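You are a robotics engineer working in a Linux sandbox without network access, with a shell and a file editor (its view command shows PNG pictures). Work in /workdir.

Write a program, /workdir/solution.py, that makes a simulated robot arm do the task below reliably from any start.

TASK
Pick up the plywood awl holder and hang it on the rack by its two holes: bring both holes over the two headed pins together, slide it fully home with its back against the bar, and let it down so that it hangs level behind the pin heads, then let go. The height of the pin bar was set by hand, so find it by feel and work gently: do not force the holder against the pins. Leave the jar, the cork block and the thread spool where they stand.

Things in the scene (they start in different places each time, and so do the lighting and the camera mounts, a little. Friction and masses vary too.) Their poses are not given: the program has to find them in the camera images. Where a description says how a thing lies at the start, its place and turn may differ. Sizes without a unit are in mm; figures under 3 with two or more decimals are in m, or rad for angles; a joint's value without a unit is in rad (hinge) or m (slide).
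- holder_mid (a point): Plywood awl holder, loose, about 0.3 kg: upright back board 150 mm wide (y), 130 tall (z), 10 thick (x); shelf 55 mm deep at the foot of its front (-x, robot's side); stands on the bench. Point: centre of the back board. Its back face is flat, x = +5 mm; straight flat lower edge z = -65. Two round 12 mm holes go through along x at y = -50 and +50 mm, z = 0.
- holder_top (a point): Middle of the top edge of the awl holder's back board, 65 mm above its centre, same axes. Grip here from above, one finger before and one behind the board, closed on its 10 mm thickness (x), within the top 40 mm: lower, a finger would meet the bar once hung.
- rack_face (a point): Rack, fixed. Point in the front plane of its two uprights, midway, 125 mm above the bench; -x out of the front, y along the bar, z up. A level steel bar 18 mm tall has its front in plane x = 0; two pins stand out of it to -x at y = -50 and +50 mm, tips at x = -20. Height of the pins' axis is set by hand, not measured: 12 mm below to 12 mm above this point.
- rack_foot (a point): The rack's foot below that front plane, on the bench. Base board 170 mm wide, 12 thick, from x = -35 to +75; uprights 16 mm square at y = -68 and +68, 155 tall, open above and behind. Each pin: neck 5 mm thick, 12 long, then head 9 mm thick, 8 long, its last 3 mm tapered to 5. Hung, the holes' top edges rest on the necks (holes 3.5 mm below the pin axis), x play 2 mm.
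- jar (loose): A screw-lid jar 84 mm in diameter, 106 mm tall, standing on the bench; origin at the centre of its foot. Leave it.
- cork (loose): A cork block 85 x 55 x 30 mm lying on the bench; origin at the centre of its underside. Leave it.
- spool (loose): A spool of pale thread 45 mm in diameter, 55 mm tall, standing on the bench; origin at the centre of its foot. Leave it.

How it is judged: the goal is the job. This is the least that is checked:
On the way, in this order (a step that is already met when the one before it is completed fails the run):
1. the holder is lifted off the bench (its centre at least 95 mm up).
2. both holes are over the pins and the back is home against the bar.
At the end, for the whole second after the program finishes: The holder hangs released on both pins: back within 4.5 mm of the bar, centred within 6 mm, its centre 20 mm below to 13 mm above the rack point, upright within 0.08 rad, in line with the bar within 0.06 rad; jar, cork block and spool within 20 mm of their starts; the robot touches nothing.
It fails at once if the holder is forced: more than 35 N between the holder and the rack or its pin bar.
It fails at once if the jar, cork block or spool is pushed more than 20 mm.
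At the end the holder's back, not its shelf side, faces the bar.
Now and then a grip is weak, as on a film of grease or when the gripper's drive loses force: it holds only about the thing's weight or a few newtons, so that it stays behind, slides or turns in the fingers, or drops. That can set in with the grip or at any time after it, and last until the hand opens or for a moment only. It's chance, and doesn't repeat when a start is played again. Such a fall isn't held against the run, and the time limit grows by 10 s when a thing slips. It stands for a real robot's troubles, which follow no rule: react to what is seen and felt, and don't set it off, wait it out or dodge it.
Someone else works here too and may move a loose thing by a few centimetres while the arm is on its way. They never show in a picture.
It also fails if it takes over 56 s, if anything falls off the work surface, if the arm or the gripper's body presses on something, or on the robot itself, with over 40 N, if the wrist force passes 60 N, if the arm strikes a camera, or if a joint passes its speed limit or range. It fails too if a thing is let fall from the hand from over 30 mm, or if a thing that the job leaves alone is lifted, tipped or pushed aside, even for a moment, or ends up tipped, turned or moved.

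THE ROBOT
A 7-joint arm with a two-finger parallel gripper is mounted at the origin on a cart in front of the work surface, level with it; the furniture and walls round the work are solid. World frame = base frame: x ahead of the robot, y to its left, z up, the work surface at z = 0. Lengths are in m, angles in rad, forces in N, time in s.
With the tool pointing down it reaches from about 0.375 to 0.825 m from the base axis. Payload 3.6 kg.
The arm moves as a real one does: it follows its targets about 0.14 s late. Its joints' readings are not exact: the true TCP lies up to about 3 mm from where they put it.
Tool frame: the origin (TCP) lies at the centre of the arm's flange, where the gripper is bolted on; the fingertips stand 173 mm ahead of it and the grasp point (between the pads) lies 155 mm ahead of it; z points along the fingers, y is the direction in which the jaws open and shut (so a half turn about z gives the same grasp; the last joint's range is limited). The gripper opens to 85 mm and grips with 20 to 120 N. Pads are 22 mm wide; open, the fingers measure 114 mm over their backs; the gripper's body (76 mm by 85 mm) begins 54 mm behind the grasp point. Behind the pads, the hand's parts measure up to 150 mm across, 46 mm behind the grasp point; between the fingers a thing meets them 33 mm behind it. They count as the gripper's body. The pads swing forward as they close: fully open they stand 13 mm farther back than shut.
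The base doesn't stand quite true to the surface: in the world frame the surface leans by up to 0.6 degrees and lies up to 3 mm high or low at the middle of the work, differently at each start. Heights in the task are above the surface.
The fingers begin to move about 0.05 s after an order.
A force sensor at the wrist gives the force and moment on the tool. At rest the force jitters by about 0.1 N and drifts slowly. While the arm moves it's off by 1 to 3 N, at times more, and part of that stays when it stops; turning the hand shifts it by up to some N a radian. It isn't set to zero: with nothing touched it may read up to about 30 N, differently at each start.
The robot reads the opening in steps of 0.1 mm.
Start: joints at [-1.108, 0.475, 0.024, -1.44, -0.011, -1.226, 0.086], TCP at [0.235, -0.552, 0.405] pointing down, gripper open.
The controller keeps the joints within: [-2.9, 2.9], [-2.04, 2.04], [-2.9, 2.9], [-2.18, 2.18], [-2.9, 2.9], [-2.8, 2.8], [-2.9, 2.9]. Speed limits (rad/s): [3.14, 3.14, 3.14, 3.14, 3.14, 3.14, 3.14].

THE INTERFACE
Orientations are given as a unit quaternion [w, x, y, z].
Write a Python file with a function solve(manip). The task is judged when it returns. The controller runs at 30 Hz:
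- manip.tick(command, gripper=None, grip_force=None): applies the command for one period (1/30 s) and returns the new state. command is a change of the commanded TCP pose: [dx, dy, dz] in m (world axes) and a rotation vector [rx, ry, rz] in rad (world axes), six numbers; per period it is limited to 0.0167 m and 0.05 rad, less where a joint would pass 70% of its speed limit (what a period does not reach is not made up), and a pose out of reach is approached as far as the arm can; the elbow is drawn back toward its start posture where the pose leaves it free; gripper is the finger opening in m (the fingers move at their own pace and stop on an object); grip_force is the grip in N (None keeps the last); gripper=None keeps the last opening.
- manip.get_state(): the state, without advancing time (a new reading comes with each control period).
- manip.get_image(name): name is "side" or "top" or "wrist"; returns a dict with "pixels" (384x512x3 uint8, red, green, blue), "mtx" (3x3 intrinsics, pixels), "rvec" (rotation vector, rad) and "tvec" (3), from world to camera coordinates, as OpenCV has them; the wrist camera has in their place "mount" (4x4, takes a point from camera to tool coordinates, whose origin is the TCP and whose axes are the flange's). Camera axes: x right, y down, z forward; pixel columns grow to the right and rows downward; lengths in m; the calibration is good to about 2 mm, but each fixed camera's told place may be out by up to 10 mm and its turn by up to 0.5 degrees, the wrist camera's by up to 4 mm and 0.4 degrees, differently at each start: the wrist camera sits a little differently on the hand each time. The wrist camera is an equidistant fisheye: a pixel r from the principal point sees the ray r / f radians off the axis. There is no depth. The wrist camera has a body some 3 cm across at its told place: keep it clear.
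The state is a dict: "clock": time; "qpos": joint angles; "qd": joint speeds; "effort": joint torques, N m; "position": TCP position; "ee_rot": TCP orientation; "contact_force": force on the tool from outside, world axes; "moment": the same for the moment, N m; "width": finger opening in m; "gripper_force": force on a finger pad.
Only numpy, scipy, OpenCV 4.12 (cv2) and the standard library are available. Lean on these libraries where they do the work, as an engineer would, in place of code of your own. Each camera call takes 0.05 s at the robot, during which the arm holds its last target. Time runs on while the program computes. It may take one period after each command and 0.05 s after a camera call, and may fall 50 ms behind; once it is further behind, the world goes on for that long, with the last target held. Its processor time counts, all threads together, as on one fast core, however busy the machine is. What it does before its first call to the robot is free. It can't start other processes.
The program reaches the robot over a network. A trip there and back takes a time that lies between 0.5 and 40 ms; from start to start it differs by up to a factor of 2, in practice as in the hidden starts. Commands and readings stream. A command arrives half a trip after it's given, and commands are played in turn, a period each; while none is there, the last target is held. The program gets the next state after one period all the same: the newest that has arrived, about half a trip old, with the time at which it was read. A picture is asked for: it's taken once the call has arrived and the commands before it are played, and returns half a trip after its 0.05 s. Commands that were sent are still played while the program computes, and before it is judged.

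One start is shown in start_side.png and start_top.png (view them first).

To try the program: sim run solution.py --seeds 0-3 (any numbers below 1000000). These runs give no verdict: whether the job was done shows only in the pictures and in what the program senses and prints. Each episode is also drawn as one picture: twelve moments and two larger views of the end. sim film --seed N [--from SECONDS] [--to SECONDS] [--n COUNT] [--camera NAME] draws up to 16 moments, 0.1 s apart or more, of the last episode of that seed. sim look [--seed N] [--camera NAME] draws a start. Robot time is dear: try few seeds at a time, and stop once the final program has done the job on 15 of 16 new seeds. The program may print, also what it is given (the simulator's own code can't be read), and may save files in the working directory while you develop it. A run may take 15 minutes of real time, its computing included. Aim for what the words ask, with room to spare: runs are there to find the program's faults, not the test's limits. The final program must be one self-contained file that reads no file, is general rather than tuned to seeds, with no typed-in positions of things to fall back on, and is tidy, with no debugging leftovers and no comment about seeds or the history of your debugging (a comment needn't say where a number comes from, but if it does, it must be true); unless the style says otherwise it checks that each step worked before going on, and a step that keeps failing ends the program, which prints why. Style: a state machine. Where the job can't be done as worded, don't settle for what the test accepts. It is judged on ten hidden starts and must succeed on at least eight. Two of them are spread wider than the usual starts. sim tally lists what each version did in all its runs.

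```bash
cd /workdir; ls -la; sim --help; which sim; nproc; python3 -c "import cv2,scipy;print(cv2.__version__,scipy.__version__)"
```

View /workdir/start_side.png

View /workdir/start_top.png

```text
total 592
drwxr-xr-x  3 agent agent   4096 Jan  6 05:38 .
drwxr-xr-x 23 root  root    4096 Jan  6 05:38 ..
drwxr-xr-x  2 agent agent   4096 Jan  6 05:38 pics
-rw-r--r--  1 agent agent 312564 Jan  1  1970 start_side.png
-rw-r--r--  1 agent agent 274725 Jan  1  1970 start_top.png
usage: sim [-h] {run,look,film,tally} ...

positional arguments:
  {run,look,film,tally}

options:
  -h, --help            show this help message and exit
/bin/sim
4
4.12.0 1.16.1
```

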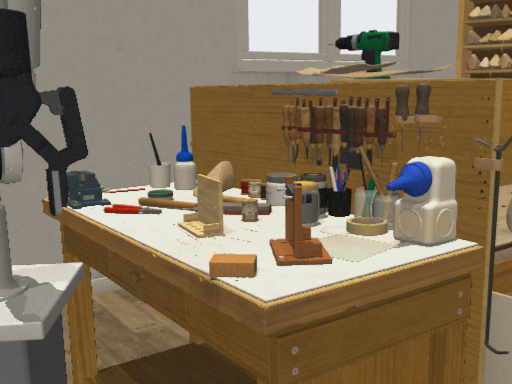

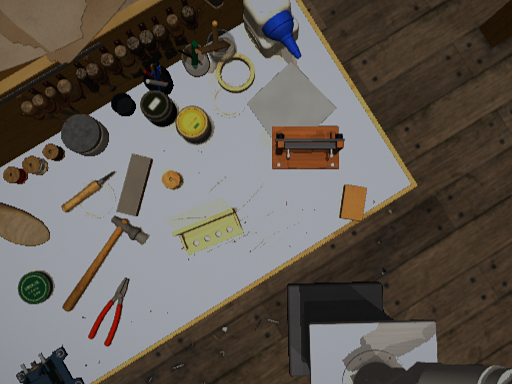

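```bash
cd /workdir; for c in run look film tally; do sim $c --help; done; ls pics; sim tally
```

```bash
cd /workdir; sim look --seed 1; sim look --seed 2 --camera top; sim look --seed 2 --camera wrist; ls -la pics
```

```text
usage: sim run [-h] [--seeds SEEDS] [--film] program

positional arguments:
  program

options:
  -h, --help     show this help message and exit
  --seeds SEEDS
  --film
usage: sim look [-h] [--seed SEED] [--camera CAMERA]

options:
  -h, --help       show this help message and exit
  --seed SEED
  --camera CAMERA
usage: sim film [-h] [--seed SEED] [--from START] [--to STOP] [--n N]
                [--camera CAMERA]

options:
  -h, --help       show this help message and exit
  --seed SEED
  --from START
  --to STOP
  --n N
  --camera CAMERA
usage: sim tally [-h] [program]

positional arguments:
  program

options:
  -h, --help  show this help message and exit
no runs yet
```

```text
picture: /workdir/pics/look_1.png
picture: /workdir/pics/look_2.png
picture: /workdir/pics/look_3.png
total 940
drwxr-xr-x 2 agent agent   4096 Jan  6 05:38 .
drwxr-xr-x 3 agent agent   4096 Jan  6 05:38 ..
-rw-r--r-- 1 agent agent 305838 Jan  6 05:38 look_1.png
-rw-r--r-- 1 agent agent 293858 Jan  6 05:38 look_2.png
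-rw-r--r-- 1 agent agent 349320 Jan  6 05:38 look_3.png
```

View /workdir/pics/look_1.png

View /workdir/pics/look_2.png

View /workdir/pics/look_3.png

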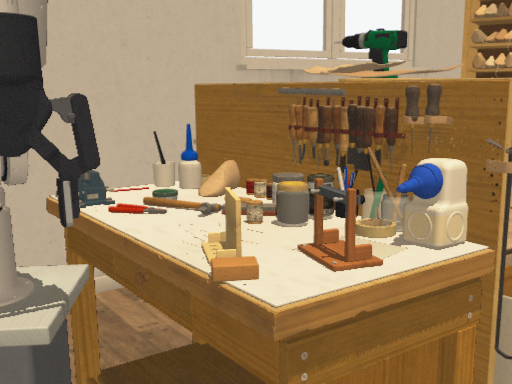

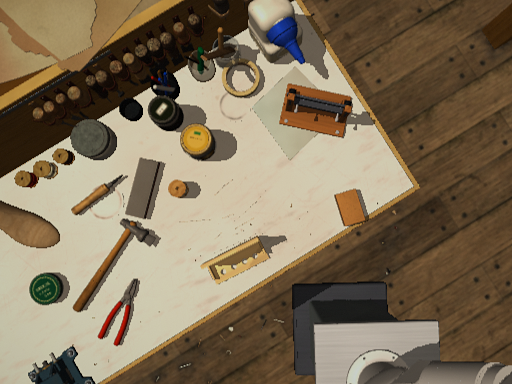

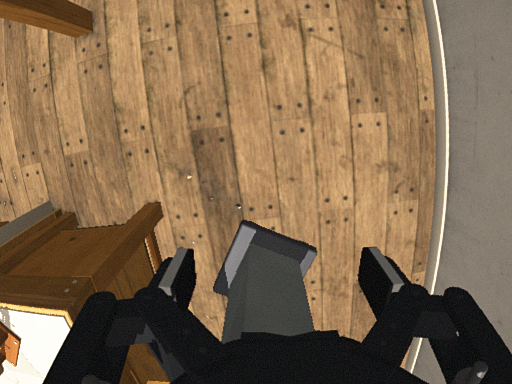

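```bash
cd /workdir; mkdir -p data; cat > probe0.py <<'E'
import numpy as np, pickle, os, time
def solve(manip):
    s=manip.get_state()
    d={n:manip.get_image(n) for n in ("side","top","wrist")}
    d['state']=s
    n=len([f for f in os.listdir('/workdir/data') if f.startswith('s')])
    pickle.dump(d,open('/workdir/data/s%02d.pkl'%n,'wb'))
    np.set_printoptions(precision=4,suppress=True)
    print(n)
    if n==0:
        print(s)
        for k in ("side","top","wrist"): print(k,{a:b for a,b in d[k].items() if a!='pixels'})
E
sim run probe0.py --seeds 0-0; ls data
```

```text
seed 0: ran (1.55 s)
  peaks (forces smoothed over 0.04 s; joint_speed as a share of its limit): {'wrist_N': 0.06, 'joint_speed': 0.0}
  printed:
    0
    {'clock': 0.0, 'qpos': array([-1.1059,  0.4755,  0.0264, -1.4404, -0.0082, -1.2247,  0.0855]), 'qd': array([ 0.0021, -0.001 , -0.0008,  0.0006,  0.0007,  0.0012,  0.    ]), 'effort': array([ -0.1312, -48.0772,  -2.4105,  19.025 ,  -1.2311,   0.1616,
             0.0216]), 'position': array([ 0.2377, -0.5512,  0.4043]), 'ee_rot': array([-0.0017,  0.8352, -0.55  ,  0.0015]), 'contact_force': array([  6.0871,  11.7998, -19.7712]), 'moment': array([ 0.3776, -0.0154,  0.1059]), 'gripper_force': 0.0, 'width': 0.085455}
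    side {'mtx': array([[589.0685,   0.    , 258.7396],
           [  0.    , 589.0685, 204.7065],
           [  0.    ,   0.    ,   1.    ]]), 'rvec': array([ 1.729 , -0.1136,  0.0573]), 'tvec': array([-0.4738,  0.1701,  1.0119])}
    top {'mtx': array([[553.1076,   0.    , 262.6171],
           [  0.    , 553.1076, 183.9171],
           [  0.    ,   0.    ,   1.    ]]), 'rvec': array([ 2.1847, -2.1853,  0.0691]), 'tvec': array([0.294 , 0.5337, 1.3834])}
    wrist {'mtx': array([[297.3186,   0.    , 258.4906],
           [  0.    , 297.3186, 192.6287],
           [  0.    ,   0.    ,   1.    ]]), 'mount': array([[-0.0006, -0.9564, -0.292 ,  0.075 ],
           [ 1.    , -0.0006, -0.0003, -0.0091],
           [ 0.0001, -0.292 ,  0.9564,  0.0315],
           [ 0.    ,  0.    ,  0.    ,  1.    ]])}
1 run
s00.pkl
```

```bash
cd /workdir; sim run probe0.py --seeds 1-11 | grep -c ran; cat > v.py <<'E'
import pickle,cv2,numpy as np,glob
np.set_printoptions(precision=4,suppress=True)
T=[];O=[]
for f in sorted(glob.glob('data/s*.pkl')):
    d=pickle.load(open(f,'rb'))
    for n in('top','side'):
        R=cv2.Rodrigues(d[n]['rvec'])[0];print(n,-R.T@d[n]['tvec'],end=' ')
    print(d['wrist']['mount'][:3,3],d['wrist']['mtx'][0,0])
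    c=d['top']
    xs,ys=np.meshgrid(np.linspace(-.5,.5,500),np.linspace(.0,1,500))
    P=np.stack([1.1-ys*.9,-xs*.9,0*xs],-1).reshape(-1,3)
    uv=cv2.projectPoints(P,c['rvec'],c['tvec'],c['mtx'],None)[0].reshape(500,500,2).astype('f4')
    O.append(cv2.remap(c['pixels'],uv[...,0],uv[...,1],cv2.INTER_CUBIC))
cv2.imwrite('pics/o.png',np.vstack([np.hstack(O[i:i+4]) for i in range(0,12,4)])[...,::-1])
E
python3 v.py
```

View /workdir/pics/o.png

```text
11
top [0.4392 0.2879 1.4175] side [ 0.3739 -1.018   0.3181] [ 0.075  -0.0091  0.0315] 297.3186396354542
top [0.4211 0.2672 1.4396] side [ 0.3972 -1.0166  0.3323] [ 0.075  -0.0091  0.0315] 297.3186396354542
top [0.4455 0.2874 1.4076] side [ 0.3945 -1.0115  0.3479] [ 0.075  -0.0091  0.0315] 297.3186396354542
top [0.4242 0.2728 1.4313] side [ 0.3701 -1.0159  0.332 ] [ 0.075  -0.0091  0.0315] 297.3186396354542
top [0.4451 0.2867 1.4053] side [ 0.3825 -1.0111  0.353 ] [ 0.075  -0.0091  0.0315] 297.3186396354542
top [0.4128 0.2714 1.4322] side [ 0.4004 -1.0251  0.3224] [ 0.075  -0.0091  0.0315] 297.3186396354542
top [0.4288 0.2634 1.4399] side [ 0.3776 -1.0181  0.3511] [ 0.075  -0.0091  0.0315] 297.3186396354542
top [0.4276 0.282  1.4059] side [ 0.3732 -1.0356  0.3094] [ 0.075  -0.0091  0.0315] 297.3186396354542
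top [0.4163 0.2894 1.429 ] side [ 0.4025 -1.0101  0.3436] [ 0.075  -0.0091  0.0315] 297.3186396354542
top [0.4223 0.2862 1.4328] side [ 0.3941 -1.0335  0.333 ] [ 0.075  -0.0091  0.0315] 297.3186396354542
top [0.4352 0.2721 1.4403] side [ 0.3904 -0.9938  0.3227] [ 0.075  -0.0091  0.0315] 297.3186396354542
top [0.4058 0.2867 1.4035] side [ 0.3793 -1.0182  0.3331] [ 0.075  -0.0091  0.0315] 297.3186396354542
```

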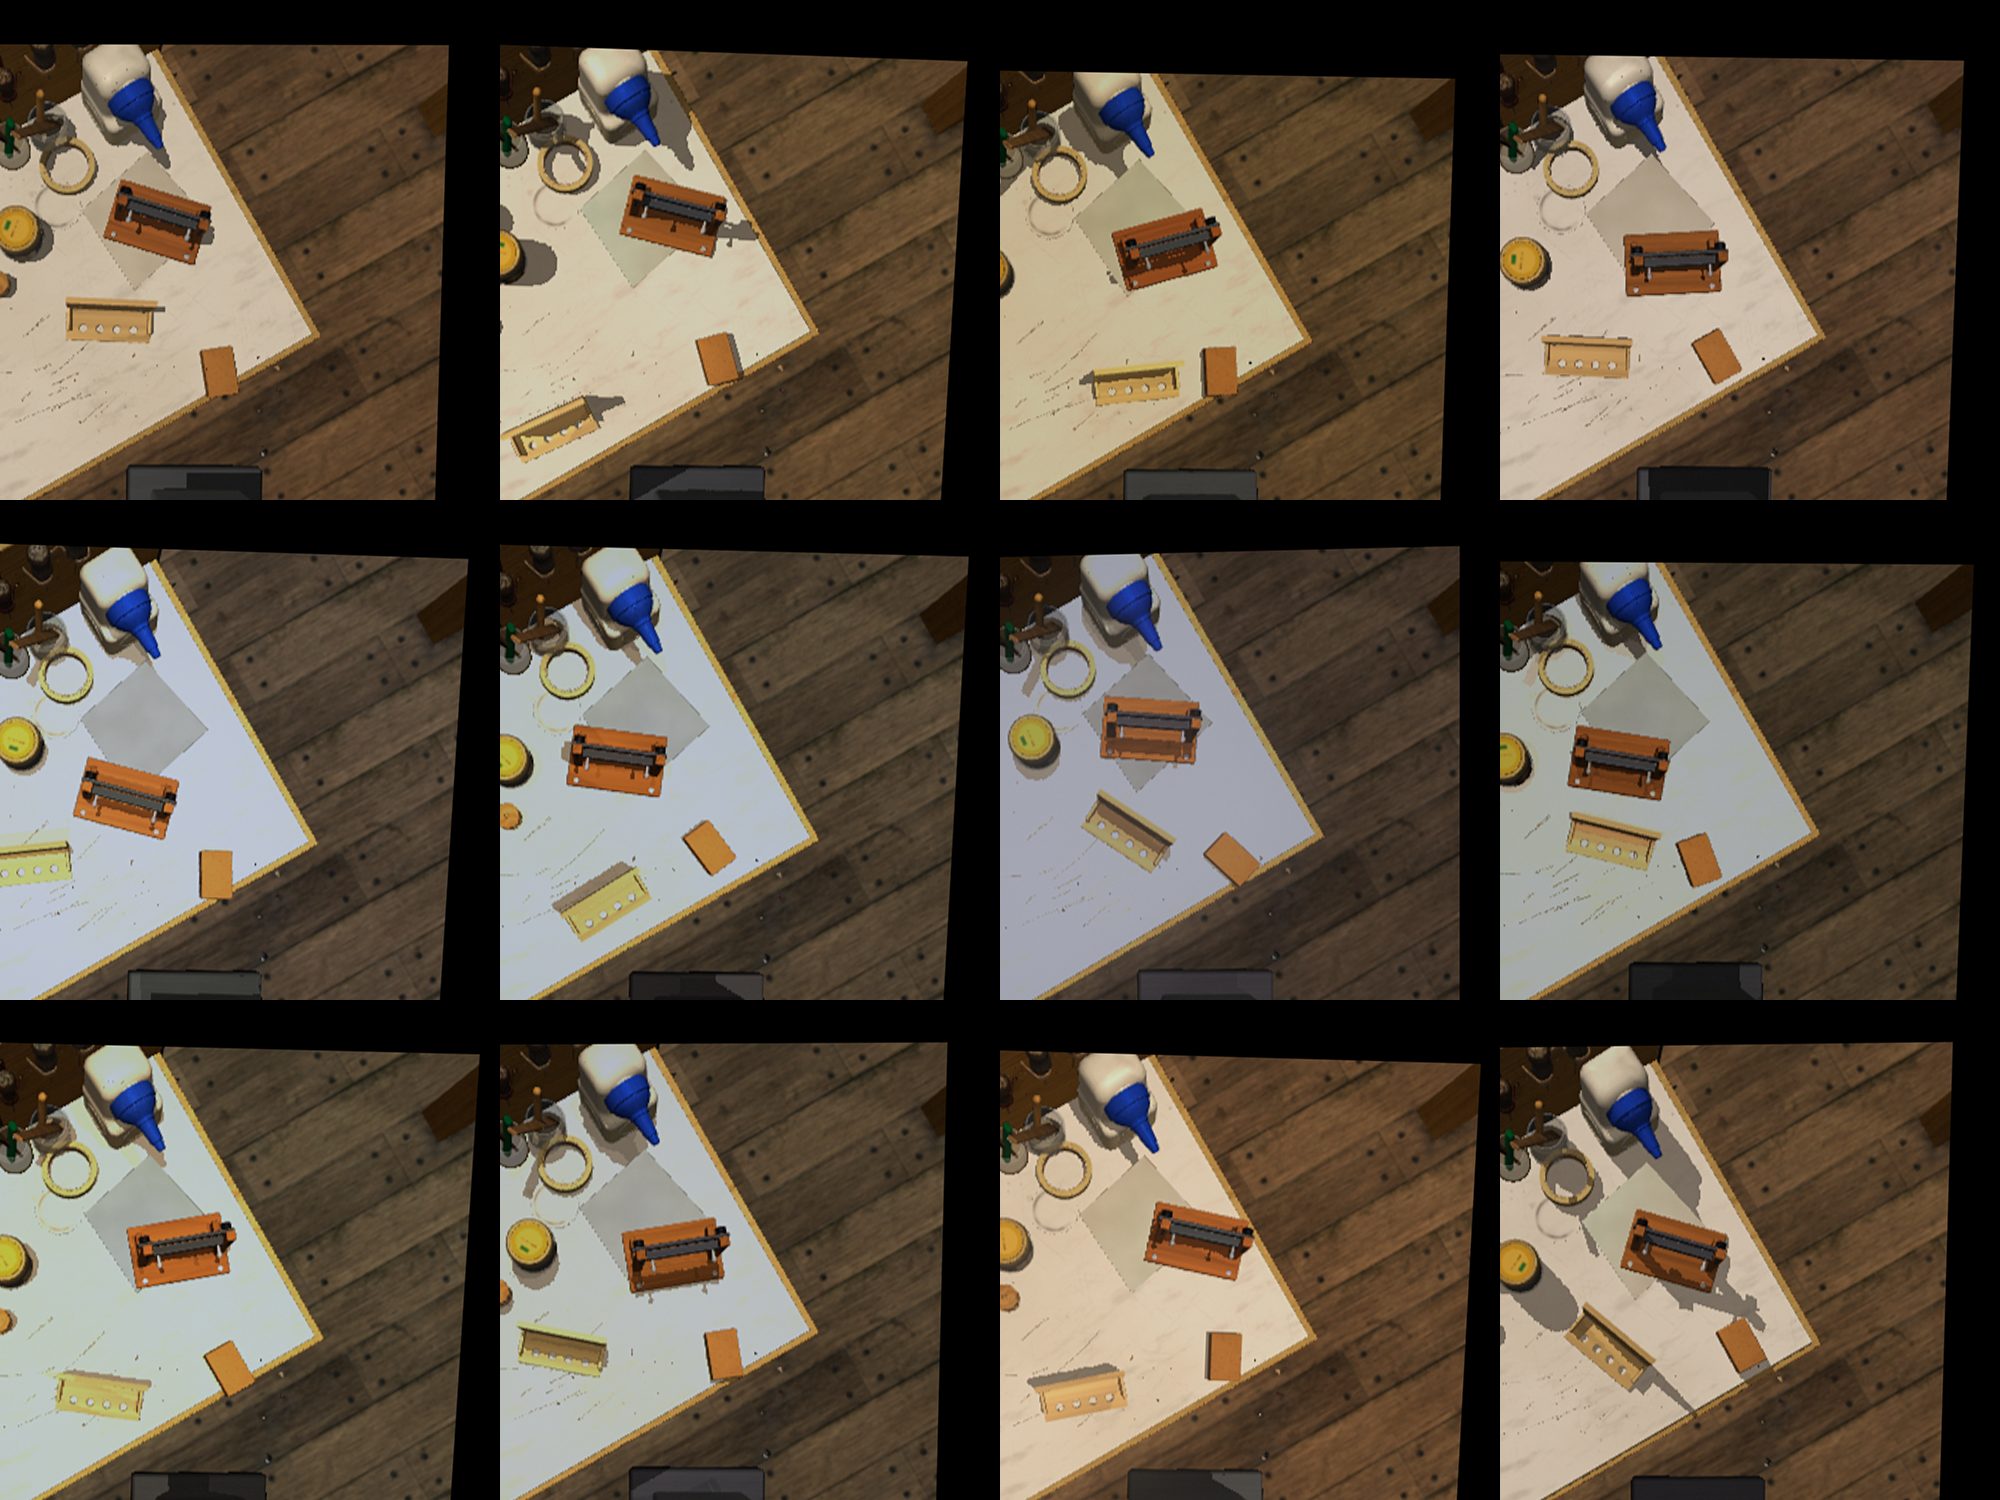

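```bash
cd /workdir; cat > probe1.py <<'E'
import numpy as np, pickle
from scipy.spatial.transform import Rotation as Rot
def solve(manip):
    s=manip.get_state()
    q=s['ee_rot']
    cp=s['position'].copy(); cR=Rot.from_quat([q[1],q[2],q[3],q[0]])
    log=[];views=[]
    def down(yaw,tilt=0): return Rot.from_euler('z',yaw)*Rot.from_euler('x',np.pi+tilt)
    def tick(c):
        s=manip.tick(c); log.append((cp.copy(),cR.as_quat(),s)); return s
    def move(p,R,v=0.3,w=1.0):
        nonlocal cp,cR
        p0=cp.copy();R0=cR;rv=(R*R0.inv()).as_rotvec()
        T=max(np.linalg.norm(p-p0)/v,np.linalg.norm(rv)/w,.4);n=int(T*30*1.5)
        for i in range(1,n+1):
            t=i/n;a=t*t*(3-2*t)
            pn=p0+a*(p-p0);Rn=Rot.from_rotvec(a*rv)*R0
            c=np.r_[pn-cp,(Rn*cR.inv()).as_rotvec()];cp=pn;cR=Rn;tick(c)
    def look():
        for i in range(14): s=tick(np.zeros(6))
        views.append((manip.get_image('wrist'),manip.get_state()))
        print(s['clock'],(s['position']-cp).round(4),s['qpos'].round(2),s['contact_force'].round(1))
    move(np.array([.5,-.1,.45]),down(.2),.45,1.3)
    move(np.array([.60,.13,.42]),down(1.3),.45,1.3);look()
    move(np.array([.68,.17,.38]),down(1.3));look()
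    move(np.array([.54,.25,.40]),down(1.57));look()
    move(np.array([.45,.22,.35]),down(1.57));look()
    move(np.array([.545,.25,.32]),down(1.57));look()
    move(np.array([.62,.20,.40]),down(1.57));look()
    pickle.dump((views,log),open('/workdir/data/p1.pkl','wb'))
E
sim run probe1.py --seeds 0-0; python3 -c "
import pickle,cv2,numpy as np
v,l=pickle.load(open('data/p1.pkl','rb'))
I=[cv2.resize(a[0]['pixels'],None,fx=2,fy=2,interpolation=cv2.INTER_CUBIC) for a in v]
cv2.imwrite('pics/o.png',np.vstack([np.hstack(I[i:i+2]) for i in (0,2,4)])[...,::-1])"
```

View /workdir/pics/o.png

```text
seed 0: ran (10.8 s)
  peaks (forces smoothed over 0.04 s; joint_speed as a share of its limit): {'wrist_N': 2.68, 'joint_speed': 0.24}
  printed:
    3.45 [-0.0031 -0.0014  0.0005] [ 0.01  0.44  0.42 -1.47 -0.19 -1.27 -0.85] [  1.8   4.6 -19.9]
    4.6 [-0.003  -0.0011  0.0007] [ 0.13  0.65  0.32 -1.21 -0.21 -1.31 -0.85] [  1.9   4.8 -20. ]
    5.95 [-0.0032 -0.0015 -0.0004] [ 0.34  0.43  0.25 -1.52 -0.11 -1.2  -0.96] [  3.2   3.8 -19.9]
    7.1 [-0.003  -0.0011  0.0011] [ 0.45  0.32  0.12 -1.83 -0.05 -0.99 -0.97] [  2.7   4.2 -19.7]
    8.25 [-0.0044  0.0019  0.0007] [ 0.44  0.53  0.1  -1.58 -0.06 -1.03 -1.01] [  2.2   4.7 -19.6]
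    9.4 [-0.0037  0.0016  0.0002] [ 0.32  0.56  0.1  -1.31 -0.06 -1.27 -1.14] [  2.8   3.7 -19.8]
seed 0 drawn, picture: /workdir/pics/film_13_0.png
1 run
```

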